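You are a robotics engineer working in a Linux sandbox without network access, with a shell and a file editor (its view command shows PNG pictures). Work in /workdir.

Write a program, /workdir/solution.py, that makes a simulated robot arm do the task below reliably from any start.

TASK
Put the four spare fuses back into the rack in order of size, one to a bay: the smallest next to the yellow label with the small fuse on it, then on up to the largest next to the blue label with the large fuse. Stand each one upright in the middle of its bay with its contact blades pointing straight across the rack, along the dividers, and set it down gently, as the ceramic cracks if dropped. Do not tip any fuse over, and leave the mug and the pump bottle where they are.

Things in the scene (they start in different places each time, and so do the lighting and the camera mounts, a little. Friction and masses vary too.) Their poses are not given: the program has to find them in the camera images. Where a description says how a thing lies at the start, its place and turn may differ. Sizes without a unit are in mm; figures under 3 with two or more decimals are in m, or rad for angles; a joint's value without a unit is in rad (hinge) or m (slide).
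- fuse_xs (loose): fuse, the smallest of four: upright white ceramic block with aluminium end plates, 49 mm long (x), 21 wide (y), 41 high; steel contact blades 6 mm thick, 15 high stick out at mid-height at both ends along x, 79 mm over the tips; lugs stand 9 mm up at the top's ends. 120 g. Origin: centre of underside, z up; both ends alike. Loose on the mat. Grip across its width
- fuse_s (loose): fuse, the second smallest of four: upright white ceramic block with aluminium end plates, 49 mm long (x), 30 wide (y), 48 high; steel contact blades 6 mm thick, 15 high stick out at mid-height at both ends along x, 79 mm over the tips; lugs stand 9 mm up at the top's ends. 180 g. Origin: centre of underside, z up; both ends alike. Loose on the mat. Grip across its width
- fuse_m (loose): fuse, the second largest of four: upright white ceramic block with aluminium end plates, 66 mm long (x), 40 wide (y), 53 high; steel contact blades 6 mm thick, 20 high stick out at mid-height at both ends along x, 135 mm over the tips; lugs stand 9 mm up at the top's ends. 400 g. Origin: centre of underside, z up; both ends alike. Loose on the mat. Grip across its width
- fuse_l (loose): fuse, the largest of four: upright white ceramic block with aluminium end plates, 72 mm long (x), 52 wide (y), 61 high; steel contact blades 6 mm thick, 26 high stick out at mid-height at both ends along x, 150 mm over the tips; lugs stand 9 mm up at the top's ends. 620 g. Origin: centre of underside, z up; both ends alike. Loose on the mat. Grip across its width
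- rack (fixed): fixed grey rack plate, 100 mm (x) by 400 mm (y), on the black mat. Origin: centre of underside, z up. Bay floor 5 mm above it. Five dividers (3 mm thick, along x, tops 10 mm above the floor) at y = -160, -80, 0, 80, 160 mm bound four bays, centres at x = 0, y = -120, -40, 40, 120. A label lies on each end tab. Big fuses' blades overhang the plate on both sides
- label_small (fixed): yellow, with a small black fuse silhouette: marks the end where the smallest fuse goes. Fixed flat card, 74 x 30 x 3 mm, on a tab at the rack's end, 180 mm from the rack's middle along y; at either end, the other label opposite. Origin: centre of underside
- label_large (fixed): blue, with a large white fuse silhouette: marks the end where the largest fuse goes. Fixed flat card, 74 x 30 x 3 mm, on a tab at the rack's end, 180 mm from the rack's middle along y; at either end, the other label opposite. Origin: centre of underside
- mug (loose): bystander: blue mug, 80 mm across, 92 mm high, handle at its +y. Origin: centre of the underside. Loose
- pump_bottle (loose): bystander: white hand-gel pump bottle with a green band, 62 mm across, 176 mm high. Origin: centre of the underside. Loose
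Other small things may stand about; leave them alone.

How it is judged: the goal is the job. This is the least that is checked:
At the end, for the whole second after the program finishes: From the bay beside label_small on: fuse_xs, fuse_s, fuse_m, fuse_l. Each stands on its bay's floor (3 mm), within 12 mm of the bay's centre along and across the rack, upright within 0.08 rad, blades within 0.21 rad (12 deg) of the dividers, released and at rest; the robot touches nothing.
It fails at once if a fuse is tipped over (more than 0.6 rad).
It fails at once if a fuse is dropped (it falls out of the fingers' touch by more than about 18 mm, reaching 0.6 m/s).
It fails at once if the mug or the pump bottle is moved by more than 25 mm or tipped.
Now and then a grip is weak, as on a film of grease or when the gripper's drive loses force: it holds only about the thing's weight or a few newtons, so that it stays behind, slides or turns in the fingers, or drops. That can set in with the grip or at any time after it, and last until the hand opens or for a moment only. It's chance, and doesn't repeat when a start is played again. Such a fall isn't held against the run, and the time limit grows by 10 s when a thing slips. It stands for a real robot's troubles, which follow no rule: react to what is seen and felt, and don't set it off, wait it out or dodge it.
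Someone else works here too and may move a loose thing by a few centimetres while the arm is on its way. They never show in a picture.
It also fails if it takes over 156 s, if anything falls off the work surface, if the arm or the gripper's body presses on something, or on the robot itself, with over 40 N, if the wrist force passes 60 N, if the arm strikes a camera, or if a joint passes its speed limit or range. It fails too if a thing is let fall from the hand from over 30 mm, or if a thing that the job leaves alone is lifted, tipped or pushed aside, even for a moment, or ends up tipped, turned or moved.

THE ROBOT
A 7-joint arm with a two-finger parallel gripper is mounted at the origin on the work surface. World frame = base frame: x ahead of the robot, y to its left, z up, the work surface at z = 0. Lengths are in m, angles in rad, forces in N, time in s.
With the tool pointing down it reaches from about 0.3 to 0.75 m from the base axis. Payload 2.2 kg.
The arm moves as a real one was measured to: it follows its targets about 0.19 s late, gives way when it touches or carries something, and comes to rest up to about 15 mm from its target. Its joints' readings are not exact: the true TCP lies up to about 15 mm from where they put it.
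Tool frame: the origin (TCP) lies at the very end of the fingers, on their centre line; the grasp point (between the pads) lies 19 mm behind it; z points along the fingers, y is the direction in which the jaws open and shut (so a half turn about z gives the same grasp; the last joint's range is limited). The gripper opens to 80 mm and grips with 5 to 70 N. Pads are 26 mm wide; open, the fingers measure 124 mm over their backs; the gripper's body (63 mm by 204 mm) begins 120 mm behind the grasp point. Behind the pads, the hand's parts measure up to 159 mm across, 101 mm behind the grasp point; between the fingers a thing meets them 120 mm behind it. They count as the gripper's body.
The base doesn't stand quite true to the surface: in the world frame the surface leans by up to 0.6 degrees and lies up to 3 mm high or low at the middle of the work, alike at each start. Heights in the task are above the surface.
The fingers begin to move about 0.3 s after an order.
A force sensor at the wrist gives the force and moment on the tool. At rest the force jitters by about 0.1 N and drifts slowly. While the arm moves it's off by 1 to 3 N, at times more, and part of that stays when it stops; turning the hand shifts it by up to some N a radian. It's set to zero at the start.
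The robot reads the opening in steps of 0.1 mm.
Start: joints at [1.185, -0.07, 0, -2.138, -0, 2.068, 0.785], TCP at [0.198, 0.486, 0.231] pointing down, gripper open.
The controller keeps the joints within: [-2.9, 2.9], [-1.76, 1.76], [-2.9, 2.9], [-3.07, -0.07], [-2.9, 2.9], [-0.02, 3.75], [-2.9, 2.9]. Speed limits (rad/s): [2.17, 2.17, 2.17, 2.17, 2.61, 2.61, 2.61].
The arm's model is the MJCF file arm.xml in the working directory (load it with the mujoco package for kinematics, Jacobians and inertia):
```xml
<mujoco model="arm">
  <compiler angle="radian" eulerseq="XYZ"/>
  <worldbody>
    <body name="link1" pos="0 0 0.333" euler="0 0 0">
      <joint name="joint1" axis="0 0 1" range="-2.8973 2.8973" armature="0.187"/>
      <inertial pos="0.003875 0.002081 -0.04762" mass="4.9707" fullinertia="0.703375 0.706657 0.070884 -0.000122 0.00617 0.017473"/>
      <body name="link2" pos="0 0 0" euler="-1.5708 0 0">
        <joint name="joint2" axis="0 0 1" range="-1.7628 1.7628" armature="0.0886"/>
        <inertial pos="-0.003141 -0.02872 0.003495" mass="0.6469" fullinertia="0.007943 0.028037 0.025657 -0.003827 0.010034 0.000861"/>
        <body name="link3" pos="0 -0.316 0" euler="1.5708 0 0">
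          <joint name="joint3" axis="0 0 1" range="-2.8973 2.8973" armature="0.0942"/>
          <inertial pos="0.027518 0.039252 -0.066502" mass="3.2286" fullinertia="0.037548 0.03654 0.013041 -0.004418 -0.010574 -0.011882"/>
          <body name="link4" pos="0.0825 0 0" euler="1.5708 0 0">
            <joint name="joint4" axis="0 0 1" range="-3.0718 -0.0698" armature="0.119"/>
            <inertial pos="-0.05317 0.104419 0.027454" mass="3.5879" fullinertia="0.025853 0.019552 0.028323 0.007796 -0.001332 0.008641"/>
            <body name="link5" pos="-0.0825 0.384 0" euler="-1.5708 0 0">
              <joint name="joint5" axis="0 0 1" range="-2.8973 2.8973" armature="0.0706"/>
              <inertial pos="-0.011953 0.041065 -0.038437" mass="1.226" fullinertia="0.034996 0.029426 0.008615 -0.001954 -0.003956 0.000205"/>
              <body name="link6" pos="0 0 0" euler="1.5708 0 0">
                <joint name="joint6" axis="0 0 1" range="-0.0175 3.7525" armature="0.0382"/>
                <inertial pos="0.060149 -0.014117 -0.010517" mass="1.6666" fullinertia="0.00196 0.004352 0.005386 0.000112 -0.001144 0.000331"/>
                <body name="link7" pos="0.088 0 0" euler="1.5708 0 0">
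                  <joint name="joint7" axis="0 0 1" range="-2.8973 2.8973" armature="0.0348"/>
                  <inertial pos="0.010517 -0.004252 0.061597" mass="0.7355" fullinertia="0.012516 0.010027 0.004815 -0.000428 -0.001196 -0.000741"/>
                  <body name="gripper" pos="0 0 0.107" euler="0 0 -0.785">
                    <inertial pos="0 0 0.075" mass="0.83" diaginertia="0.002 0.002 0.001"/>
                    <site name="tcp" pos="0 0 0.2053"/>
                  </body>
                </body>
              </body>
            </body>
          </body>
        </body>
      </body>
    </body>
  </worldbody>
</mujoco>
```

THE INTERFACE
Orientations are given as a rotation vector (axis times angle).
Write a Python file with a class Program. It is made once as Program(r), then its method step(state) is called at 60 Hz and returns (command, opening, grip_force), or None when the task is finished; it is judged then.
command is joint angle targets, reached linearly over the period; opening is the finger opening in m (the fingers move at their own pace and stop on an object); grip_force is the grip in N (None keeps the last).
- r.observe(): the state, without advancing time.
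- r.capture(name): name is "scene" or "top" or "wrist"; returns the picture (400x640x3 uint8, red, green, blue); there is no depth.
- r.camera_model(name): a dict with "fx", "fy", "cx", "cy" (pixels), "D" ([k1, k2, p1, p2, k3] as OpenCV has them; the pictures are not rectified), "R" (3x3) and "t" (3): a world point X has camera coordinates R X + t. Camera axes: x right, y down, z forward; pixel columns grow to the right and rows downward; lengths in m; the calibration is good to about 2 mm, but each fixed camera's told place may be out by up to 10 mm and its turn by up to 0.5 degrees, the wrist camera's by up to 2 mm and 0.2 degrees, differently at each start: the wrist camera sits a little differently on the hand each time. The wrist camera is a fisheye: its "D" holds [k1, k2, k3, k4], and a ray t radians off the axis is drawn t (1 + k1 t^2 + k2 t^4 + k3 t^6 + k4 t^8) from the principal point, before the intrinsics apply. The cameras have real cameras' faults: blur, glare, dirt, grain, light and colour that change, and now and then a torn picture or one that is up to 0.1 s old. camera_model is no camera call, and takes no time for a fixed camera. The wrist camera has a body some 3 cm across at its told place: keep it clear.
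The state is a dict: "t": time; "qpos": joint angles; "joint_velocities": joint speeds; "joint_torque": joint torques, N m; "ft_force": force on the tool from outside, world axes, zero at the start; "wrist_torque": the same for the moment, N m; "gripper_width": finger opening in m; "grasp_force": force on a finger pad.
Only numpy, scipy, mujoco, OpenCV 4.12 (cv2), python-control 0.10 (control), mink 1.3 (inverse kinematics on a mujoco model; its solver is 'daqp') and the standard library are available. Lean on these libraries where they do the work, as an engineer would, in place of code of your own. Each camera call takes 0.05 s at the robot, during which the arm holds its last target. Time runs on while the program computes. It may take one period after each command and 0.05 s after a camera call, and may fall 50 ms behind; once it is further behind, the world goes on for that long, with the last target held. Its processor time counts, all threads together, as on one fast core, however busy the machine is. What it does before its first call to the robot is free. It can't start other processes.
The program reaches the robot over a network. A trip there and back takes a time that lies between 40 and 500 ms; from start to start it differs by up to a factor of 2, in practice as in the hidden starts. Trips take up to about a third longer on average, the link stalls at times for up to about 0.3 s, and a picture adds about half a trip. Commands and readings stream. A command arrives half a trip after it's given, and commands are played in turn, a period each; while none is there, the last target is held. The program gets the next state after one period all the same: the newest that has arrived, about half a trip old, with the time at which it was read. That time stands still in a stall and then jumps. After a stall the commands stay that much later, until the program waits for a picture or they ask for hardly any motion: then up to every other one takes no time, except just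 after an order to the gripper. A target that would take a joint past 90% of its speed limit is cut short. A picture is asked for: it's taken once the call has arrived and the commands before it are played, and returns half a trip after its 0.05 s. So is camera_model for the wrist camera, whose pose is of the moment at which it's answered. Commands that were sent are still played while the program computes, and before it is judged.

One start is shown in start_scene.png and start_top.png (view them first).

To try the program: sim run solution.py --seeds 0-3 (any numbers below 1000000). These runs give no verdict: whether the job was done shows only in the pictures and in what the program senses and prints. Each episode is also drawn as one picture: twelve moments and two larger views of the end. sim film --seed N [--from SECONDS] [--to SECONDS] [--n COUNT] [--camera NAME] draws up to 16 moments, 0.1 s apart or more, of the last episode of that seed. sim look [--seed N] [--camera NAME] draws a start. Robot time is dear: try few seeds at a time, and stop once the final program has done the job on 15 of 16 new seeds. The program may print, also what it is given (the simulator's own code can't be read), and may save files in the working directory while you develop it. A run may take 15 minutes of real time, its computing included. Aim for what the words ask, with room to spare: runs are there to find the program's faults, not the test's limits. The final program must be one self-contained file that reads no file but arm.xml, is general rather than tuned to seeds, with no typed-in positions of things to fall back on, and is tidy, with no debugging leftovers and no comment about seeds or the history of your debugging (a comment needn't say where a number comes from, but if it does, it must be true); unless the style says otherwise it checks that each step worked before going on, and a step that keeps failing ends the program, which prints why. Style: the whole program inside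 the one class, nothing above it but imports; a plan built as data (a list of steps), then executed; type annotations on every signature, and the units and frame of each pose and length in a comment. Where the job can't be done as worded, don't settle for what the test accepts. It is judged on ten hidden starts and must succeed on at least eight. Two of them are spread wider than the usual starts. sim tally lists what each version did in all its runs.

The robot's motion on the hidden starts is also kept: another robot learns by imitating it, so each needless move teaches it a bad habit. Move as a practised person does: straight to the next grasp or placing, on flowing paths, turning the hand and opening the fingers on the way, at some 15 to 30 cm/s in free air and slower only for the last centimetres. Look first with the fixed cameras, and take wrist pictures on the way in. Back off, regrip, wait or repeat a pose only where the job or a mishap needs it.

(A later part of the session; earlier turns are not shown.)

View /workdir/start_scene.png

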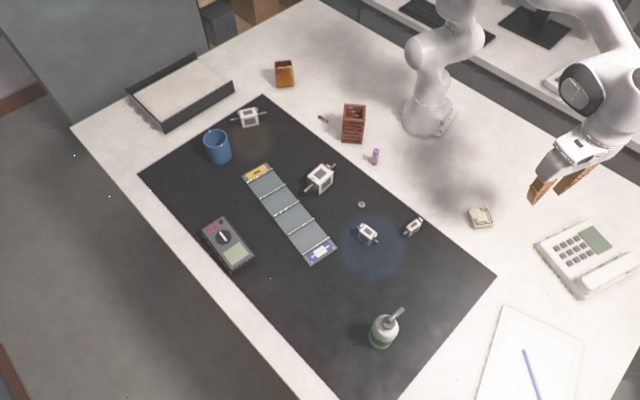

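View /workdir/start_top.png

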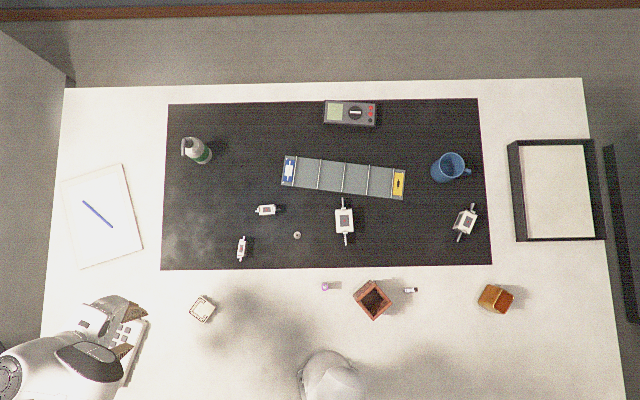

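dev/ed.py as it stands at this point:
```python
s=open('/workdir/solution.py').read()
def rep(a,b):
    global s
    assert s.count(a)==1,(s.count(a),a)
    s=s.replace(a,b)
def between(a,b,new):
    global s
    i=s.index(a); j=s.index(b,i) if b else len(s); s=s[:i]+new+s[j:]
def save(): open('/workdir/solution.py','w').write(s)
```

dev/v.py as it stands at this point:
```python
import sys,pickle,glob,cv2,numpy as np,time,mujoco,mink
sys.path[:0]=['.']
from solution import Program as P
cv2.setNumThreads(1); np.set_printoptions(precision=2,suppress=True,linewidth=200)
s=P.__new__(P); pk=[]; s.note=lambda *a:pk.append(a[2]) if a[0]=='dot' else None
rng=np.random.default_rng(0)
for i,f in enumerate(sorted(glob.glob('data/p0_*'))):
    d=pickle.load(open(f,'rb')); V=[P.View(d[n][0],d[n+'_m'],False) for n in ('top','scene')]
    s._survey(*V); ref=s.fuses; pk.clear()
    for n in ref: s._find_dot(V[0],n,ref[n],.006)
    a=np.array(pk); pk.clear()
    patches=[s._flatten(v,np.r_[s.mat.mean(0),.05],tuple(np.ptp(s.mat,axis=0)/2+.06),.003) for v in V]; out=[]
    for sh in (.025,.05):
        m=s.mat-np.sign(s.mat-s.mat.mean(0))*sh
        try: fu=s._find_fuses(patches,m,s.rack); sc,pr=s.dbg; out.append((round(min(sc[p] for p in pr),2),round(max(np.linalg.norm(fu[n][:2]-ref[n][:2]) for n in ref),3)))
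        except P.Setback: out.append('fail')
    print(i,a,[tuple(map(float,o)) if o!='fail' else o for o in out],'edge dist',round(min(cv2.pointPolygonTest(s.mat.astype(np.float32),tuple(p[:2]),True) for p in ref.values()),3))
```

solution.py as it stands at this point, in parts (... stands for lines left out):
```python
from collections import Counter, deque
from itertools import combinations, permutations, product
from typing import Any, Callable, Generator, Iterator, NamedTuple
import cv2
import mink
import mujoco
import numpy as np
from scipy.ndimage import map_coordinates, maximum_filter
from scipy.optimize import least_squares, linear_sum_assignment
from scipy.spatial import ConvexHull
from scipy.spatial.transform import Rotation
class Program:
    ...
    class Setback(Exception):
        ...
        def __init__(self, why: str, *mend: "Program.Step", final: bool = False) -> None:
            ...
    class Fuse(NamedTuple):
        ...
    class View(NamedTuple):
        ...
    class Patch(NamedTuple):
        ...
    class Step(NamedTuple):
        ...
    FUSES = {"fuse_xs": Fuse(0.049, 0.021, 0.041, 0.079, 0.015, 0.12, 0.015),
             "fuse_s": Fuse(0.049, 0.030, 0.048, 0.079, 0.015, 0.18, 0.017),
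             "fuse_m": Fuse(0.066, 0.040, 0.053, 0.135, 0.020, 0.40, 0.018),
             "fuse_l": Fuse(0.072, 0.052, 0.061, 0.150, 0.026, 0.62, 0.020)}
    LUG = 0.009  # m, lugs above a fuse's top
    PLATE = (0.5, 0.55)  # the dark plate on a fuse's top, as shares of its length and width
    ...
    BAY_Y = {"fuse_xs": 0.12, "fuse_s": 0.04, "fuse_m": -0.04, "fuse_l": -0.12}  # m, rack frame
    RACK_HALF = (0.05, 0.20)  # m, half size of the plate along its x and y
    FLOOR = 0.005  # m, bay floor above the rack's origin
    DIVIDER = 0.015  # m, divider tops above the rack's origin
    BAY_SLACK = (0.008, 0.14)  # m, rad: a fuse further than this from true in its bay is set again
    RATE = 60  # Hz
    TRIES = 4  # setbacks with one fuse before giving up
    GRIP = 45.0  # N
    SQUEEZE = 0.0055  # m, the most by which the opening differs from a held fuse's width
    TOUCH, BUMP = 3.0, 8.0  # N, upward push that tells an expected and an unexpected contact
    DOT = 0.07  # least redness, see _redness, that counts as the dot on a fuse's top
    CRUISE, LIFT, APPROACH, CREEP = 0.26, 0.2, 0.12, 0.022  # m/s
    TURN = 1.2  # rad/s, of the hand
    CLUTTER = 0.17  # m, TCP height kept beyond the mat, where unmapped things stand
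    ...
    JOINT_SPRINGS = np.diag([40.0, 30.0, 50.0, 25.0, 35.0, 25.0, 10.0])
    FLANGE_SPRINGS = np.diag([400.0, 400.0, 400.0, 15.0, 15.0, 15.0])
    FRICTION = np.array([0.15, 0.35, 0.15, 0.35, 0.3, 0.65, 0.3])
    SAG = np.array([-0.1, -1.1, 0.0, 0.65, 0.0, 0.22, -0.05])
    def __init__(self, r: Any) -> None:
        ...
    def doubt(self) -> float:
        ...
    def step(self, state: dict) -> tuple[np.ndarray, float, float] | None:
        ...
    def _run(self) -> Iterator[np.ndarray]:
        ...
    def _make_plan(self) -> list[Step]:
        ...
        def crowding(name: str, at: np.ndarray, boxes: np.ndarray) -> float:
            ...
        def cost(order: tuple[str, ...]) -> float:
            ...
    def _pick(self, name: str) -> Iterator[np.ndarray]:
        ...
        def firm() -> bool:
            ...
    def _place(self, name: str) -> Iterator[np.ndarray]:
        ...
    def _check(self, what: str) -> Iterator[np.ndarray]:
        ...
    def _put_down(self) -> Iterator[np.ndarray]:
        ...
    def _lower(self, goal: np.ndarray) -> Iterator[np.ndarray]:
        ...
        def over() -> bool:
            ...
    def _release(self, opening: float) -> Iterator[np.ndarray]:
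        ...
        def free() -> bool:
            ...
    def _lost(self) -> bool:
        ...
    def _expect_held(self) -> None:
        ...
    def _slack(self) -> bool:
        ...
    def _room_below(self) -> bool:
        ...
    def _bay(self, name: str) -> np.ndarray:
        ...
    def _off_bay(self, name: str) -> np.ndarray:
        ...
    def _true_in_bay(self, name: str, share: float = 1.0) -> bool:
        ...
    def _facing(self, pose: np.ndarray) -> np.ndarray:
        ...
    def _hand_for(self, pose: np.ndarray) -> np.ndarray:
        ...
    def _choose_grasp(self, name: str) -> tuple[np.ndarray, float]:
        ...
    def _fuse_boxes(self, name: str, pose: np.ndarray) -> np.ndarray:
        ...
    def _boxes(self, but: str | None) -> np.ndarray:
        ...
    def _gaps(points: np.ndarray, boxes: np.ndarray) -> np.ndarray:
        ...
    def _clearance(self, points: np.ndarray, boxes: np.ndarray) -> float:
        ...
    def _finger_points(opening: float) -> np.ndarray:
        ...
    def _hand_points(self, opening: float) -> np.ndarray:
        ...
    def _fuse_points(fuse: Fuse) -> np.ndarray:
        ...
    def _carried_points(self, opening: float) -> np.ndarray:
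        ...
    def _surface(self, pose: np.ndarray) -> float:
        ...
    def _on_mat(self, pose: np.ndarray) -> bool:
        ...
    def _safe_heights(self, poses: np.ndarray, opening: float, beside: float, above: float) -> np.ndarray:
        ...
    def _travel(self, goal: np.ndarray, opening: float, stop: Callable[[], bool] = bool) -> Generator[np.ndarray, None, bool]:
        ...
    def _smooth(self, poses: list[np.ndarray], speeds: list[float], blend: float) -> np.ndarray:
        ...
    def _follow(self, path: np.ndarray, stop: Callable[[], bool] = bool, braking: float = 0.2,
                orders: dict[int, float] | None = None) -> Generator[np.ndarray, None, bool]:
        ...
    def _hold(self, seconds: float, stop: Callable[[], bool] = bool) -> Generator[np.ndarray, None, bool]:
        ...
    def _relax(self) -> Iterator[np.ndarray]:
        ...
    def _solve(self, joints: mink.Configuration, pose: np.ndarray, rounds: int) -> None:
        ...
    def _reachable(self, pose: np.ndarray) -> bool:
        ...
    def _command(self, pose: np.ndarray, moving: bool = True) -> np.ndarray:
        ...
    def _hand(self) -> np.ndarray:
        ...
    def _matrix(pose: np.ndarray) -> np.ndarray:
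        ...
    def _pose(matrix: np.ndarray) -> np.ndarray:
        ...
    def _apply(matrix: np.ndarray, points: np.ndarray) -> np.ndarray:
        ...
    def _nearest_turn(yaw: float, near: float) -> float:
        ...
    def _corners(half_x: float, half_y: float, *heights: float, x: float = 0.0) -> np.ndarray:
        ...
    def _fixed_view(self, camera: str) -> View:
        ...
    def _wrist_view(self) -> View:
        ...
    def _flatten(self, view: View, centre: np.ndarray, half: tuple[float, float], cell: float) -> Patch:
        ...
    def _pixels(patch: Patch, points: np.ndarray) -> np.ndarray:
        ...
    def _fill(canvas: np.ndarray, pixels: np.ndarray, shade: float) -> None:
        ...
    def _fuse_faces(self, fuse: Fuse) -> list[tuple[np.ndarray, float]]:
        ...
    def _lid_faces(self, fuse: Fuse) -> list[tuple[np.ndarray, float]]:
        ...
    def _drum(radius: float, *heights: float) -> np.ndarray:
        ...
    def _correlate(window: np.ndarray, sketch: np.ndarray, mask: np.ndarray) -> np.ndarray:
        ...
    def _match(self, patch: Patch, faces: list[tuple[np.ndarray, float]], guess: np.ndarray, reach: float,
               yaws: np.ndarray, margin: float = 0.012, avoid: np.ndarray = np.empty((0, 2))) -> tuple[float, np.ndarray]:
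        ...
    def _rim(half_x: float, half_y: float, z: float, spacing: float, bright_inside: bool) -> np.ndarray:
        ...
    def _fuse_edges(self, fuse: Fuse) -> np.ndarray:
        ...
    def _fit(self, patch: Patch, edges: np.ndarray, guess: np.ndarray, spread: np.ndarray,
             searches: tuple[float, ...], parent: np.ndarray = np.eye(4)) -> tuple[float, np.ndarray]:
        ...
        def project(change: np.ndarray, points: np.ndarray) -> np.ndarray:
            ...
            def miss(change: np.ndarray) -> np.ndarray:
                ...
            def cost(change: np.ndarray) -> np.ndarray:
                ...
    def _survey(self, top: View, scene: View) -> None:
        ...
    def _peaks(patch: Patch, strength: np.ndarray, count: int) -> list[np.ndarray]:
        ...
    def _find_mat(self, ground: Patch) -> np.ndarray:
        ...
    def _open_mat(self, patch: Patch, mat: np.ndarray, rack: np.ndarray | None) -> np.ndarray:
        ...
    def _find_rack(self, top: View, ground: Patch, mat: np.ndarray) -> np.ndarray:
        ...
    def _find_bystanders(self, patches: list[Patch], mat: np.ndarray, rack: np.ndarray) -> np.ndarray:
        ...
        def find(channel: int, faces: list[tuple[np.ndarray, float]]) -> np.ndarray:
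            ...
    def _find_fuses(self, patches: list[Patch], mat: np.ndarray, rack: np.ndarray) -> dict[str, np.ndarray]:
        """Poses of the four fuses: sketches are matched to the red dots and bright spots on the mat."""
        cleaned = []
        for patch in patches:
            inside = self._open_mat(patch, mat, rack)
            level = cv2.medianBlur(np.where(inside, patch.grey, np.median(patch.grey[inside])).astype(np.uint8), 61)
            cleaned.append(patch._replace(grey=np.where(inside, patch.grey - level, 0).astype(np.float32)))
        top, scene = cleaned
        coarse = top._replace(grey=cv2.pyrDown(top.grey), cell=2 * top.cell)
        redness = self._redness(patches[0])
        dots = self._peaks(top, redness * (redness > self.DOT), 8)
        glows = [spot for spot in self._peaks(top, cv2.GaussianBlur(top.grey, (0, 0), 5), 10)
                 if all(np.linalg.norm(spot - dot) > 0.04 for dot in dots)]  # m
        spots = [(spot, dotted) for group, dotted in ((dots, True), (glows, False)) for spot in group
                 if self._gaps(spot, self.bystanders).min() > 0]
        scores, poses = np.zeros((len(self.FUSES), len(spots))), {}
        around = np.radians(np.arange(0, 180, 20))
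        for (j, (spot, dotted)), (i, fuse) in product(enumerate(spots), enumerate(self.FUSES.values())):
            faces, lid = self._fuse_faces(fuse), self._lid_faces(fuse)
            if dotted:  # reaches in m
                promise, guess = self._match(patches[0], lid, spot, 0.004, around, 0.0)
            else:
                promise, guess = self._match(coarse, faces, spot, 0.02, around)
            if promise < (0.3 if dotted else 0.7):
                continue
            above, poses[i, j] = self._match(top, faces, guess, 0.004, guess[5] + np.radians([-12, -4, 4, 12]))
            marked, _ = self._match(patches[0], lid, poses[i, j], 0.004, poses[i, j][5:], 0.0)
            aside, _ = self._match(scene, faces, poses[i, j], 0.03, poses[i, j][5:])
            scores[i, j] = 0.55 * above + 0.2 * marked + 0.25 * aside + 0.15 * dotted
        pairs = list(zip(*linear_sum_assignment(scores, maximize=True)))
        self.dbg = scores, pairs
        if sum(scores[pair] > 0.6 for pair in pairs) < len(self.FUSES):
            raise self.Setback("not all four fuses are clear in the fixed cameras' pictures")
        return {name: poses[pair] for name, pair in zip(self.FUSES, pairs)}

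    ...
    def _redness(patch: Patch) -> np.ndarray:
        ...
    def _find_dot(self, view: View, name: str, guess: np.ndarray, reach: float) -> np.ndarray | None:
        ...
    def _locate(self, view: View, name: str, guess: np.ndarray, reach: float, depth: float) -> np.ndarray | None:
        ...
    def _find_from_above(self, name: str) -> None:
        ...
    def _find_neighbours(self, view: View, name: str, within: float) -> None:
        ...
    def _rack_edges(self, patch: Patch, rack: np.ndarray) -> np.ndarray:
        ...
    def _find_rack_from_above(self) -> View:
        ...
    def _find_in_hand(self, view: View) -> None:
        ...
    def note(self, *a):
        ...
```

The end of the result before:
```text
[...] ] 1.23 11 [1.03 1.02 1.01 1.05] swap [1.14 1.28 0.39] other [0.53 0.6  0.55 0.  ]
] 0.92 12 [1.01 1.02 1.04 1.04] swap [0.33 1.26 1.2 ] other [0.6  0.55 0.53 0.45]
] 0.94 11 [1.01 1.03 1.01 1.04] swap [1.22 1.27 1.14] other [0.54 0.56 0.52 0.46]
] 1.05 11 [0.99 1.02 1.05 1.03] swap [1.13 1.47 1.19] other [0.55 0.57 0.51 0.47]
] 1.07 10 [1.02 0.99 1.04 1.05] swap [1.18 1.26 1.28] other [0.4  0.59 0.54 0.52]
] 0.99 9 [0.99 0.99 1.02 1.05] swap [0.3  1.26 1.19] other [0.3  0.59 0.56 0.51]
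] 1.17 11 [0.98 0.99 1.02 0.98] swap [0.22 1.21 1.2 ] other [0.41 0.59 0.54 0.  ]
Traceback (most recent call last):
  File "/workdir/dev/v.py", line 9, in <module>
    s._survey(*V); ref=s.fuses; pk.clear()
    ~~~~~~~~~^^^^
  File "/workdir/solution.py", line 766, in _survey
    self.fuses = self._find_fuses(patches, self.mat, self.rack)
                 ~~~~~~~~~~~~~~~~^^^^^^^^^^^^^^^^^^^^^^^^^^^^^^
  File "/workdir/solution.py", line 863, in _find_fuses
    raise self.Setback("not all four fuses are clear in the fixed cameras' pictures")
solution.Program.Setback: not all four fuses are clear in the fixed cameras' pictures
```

```bash
cd /workdir; cat > dev/e4.py <<'E'
from ed import *
between("        redness = self._redness(patches[0])","        pairs = list(",'''        redness, around = self._redness(patches[0]), np.radians(np.arange(0, 180, 20))
        lit = cv2.GaussianBlur(patches[0].grey, (0, 0), 3) > np.median(patches[0].grey) + 25  # no grain on the mat
        dots = self._peaks(top, redness * lit * (redness > self.DOT), 8)
        spots = self._peaks(top, cv2.GaussianBlur(top.grey, (0, 0), 5), 11)
        spots += [dot for dot in dots if all(np.linalg.norm(spot - dot) > 0.04 for spot in spots)]  # m
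        spots = [spot for spot in spots if self._gaps(spot, self.bystanders).min() > 0]
        scores, poses = np.zeros((len(self.FUSES), len(spots))), {}
        for (j, spot), (i, fuse) in product(enumerate(spots), enumerate(self.FUSES.values())):
            faces, lid = self._fuse_faces(fuse), self._lid_faces(fuse)
            # Start from the outline or, as that fails over the mat's edge, from the top's markings. Reaches in m.
            promise, guess = self._match(coarse, faces, spot, 0.02, around)
            dot = next((dot for dot in dots if np.linalg.norm(spot - dot) <= 0.04), None)
            if promise < 0.7:
                if dot is None:
                    continue
                _, guess = self._match(patches[0], lid, dot, 0.004, around, 0.0)
            above, pose = self._match(top, faces, guess, 0.01, guess[5] + np.radians([-12, -4, 4, 12]))
            marked, _ = self._match(patches[0], lid, pose, 0.004, pose[5:], 0.0)
            aside, _ = self._match(scene, faces, pose, 0.03, pose[5:])
            dotted = any(np.linalg.norm(pose[:2] - dot[:2]) < 0.012 for dot in dots)  # m
            scores[i, j], poses[i, j] = 0.55 * above + 0.2 * marked + 0.25 * aside + 0.15 * dotted, pose
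''')
rep("scores[pair] > 0.6","scores[pair] > 0.63")
save()
E
(cd dev; python e4.py); export OMP_NUM_THREADS=1; python dev/v.py | cut -c24- > /tmp/o1 &  python dev/tsurvey.py solution | cut -d']' -f2-; wait; cat /tmp/o1
```

```text
 2.01 11 [1.   1.04 1.04 0.95] swap [0.3  0.67 0.44] other [0.5  0.57 0.54 0.48]
 1.43 10 [0.98 1.04 0.94 0.97] swap [0.4  0.57 0.34] other [0.51 0.61 0.54 0.5 ]
 1.5 11 [1.   0.99 1.04 1.03] swap [0.34 0.61 0.44] other [0.59 0.56 0.67 0.51]
 1.57 11 [1.01 1.05 1.02 1.08] swap [0.35 0.62 0.51] other [0.47 0.55 0.51 0.52]
 1.76 10 [0.96 0.98 1.03 1.03] swap [0.3  0.62 0.38] other [0.59 0.59 0.56 0.48]
 1.74 9 [0.99 1.01 1.   1.02] swap [0.3  0.64 0.32] other [0.52 0.56 0.54 0.54]
 1.5 10 [1.03 0.98 1.02 1.05] swap [0.41 0.58 0.43] other [0.39 0.54 0.53 0.49]
 1.4 10 [1.   1.04 1.06 1.06] swap [0.33 0.63 0.44] other [0.59 0.67 0.63 0.49]
 1.38 10 [1.   1.01 0.96 1.06] swap [0.35 0.52 0.39] other [0.62 0.6  0.71 0.53]
 1.6 12 [1.   1.02 0.9  1.01] swap [0.38 0.49 0.27] other [0.58 0.65 0.64 0.54]
 0.93 8 [0.97 0.99 1.03 1.06] swap [0.23 0.63 0.38] other [0.47 0.6  0.51 0.48]
 1.97 11 [0.99 1.06 1.03 1.06] swap [0.32 0.61 0.4 ] other [0.41 0.55 0.55 0.53]
 2.39 10 [1.01 1.   1.02 1.01] swap [0.37 0.62 0.3 ] other [0.46 0.59 0.54 0.52]
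 2.39 11 [1.03 1.02 1.01 1.05] swap [0.32 0.61 0.41] other [0.39 0.6  0.55 0.52]
 2.63 12 [1.01 1.02 1.04 1.04] swap [0.26 0.62 0.43] other [0.6  0.57 0.57 0.55]
 2.77 12 [1.01 1.03 1.01 1.04] swap [0.32 0.64 0.39] other [0.54 0.61 0.68 0.65]
 2.38 10 [0.99 1.02 1.05 1.03] swap [0.33 0.67 0.39] other [0.55 0.57 0.61 0.5 ]
 2.31 11 [1.02 0.99 1.03 1.05] swap [0.39 0.62 0.41] other [0.37 0.6  0.68 0.52]
 2.12 9 [0.99 0.99 1.02 1.05] swap [0.29 0.63 0.44] other [0.43 0.59 0.59 0.51]
 2.46 12 [0.98 0.99 1.02 0.98] swap [0.22 0.58 0.4 ] other [0.55 0.59 0.58 0.44]
 [(0.79, 0.003), 'fail'] edge dist 0.051
 [(0.84, 0.004), 'fail'] edge dist 0.051
 [(0.96, 0.0), (0.66, 0.535)] edge dist 0.057
 [(1.01, 0.0), (1.01, 0.003)] edge dist 0.111
 [(0.96, 0.0), (0.96, 0.0)] edge dist 0.132
 [(0.99, 0.0), (0.95, 0.003)] edge dist 0.091
 [(1.0, 0.0), 'fail'] edge dist 0.063
 [(1.0, 0.0), (0.94, 0.0)] edge dist 0.09
 [(0.88, 0.003), (0.72, 0.003)] edge dist 0.076
 [(0.8, 0.0), 'fail'] edge dist 0.048
] [(0.88, 0.003), (0.7, 0.012)] edge dist 0.069
] [(0.99, 0.0), (0.84, 0.0)] edge dist 0.073
] [(0.94, 0.0), (0.79, 0.0)] edge dist 0.081
] [(0.96, 0.0), (0.87, 0.0)] edge dist 0.078
] [(1.01, 0.0), (1.0, 0.0)] edge dist 0.096
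] [(1.0, 0.0), (0.93, 0.0)] edge dist 0.087
] [(0.99, 0.0), (0.99, 0.0)] edge dist 0.105
] [(1.02, 0.0), (0.92, 0.004)] edge dist 0.072
] [(0.99, 0.0), (0.95, 0.0)] edge dist 0.078
] [(0.94, 0.0), (0.83, 0.003)] edge dist 0.081
```

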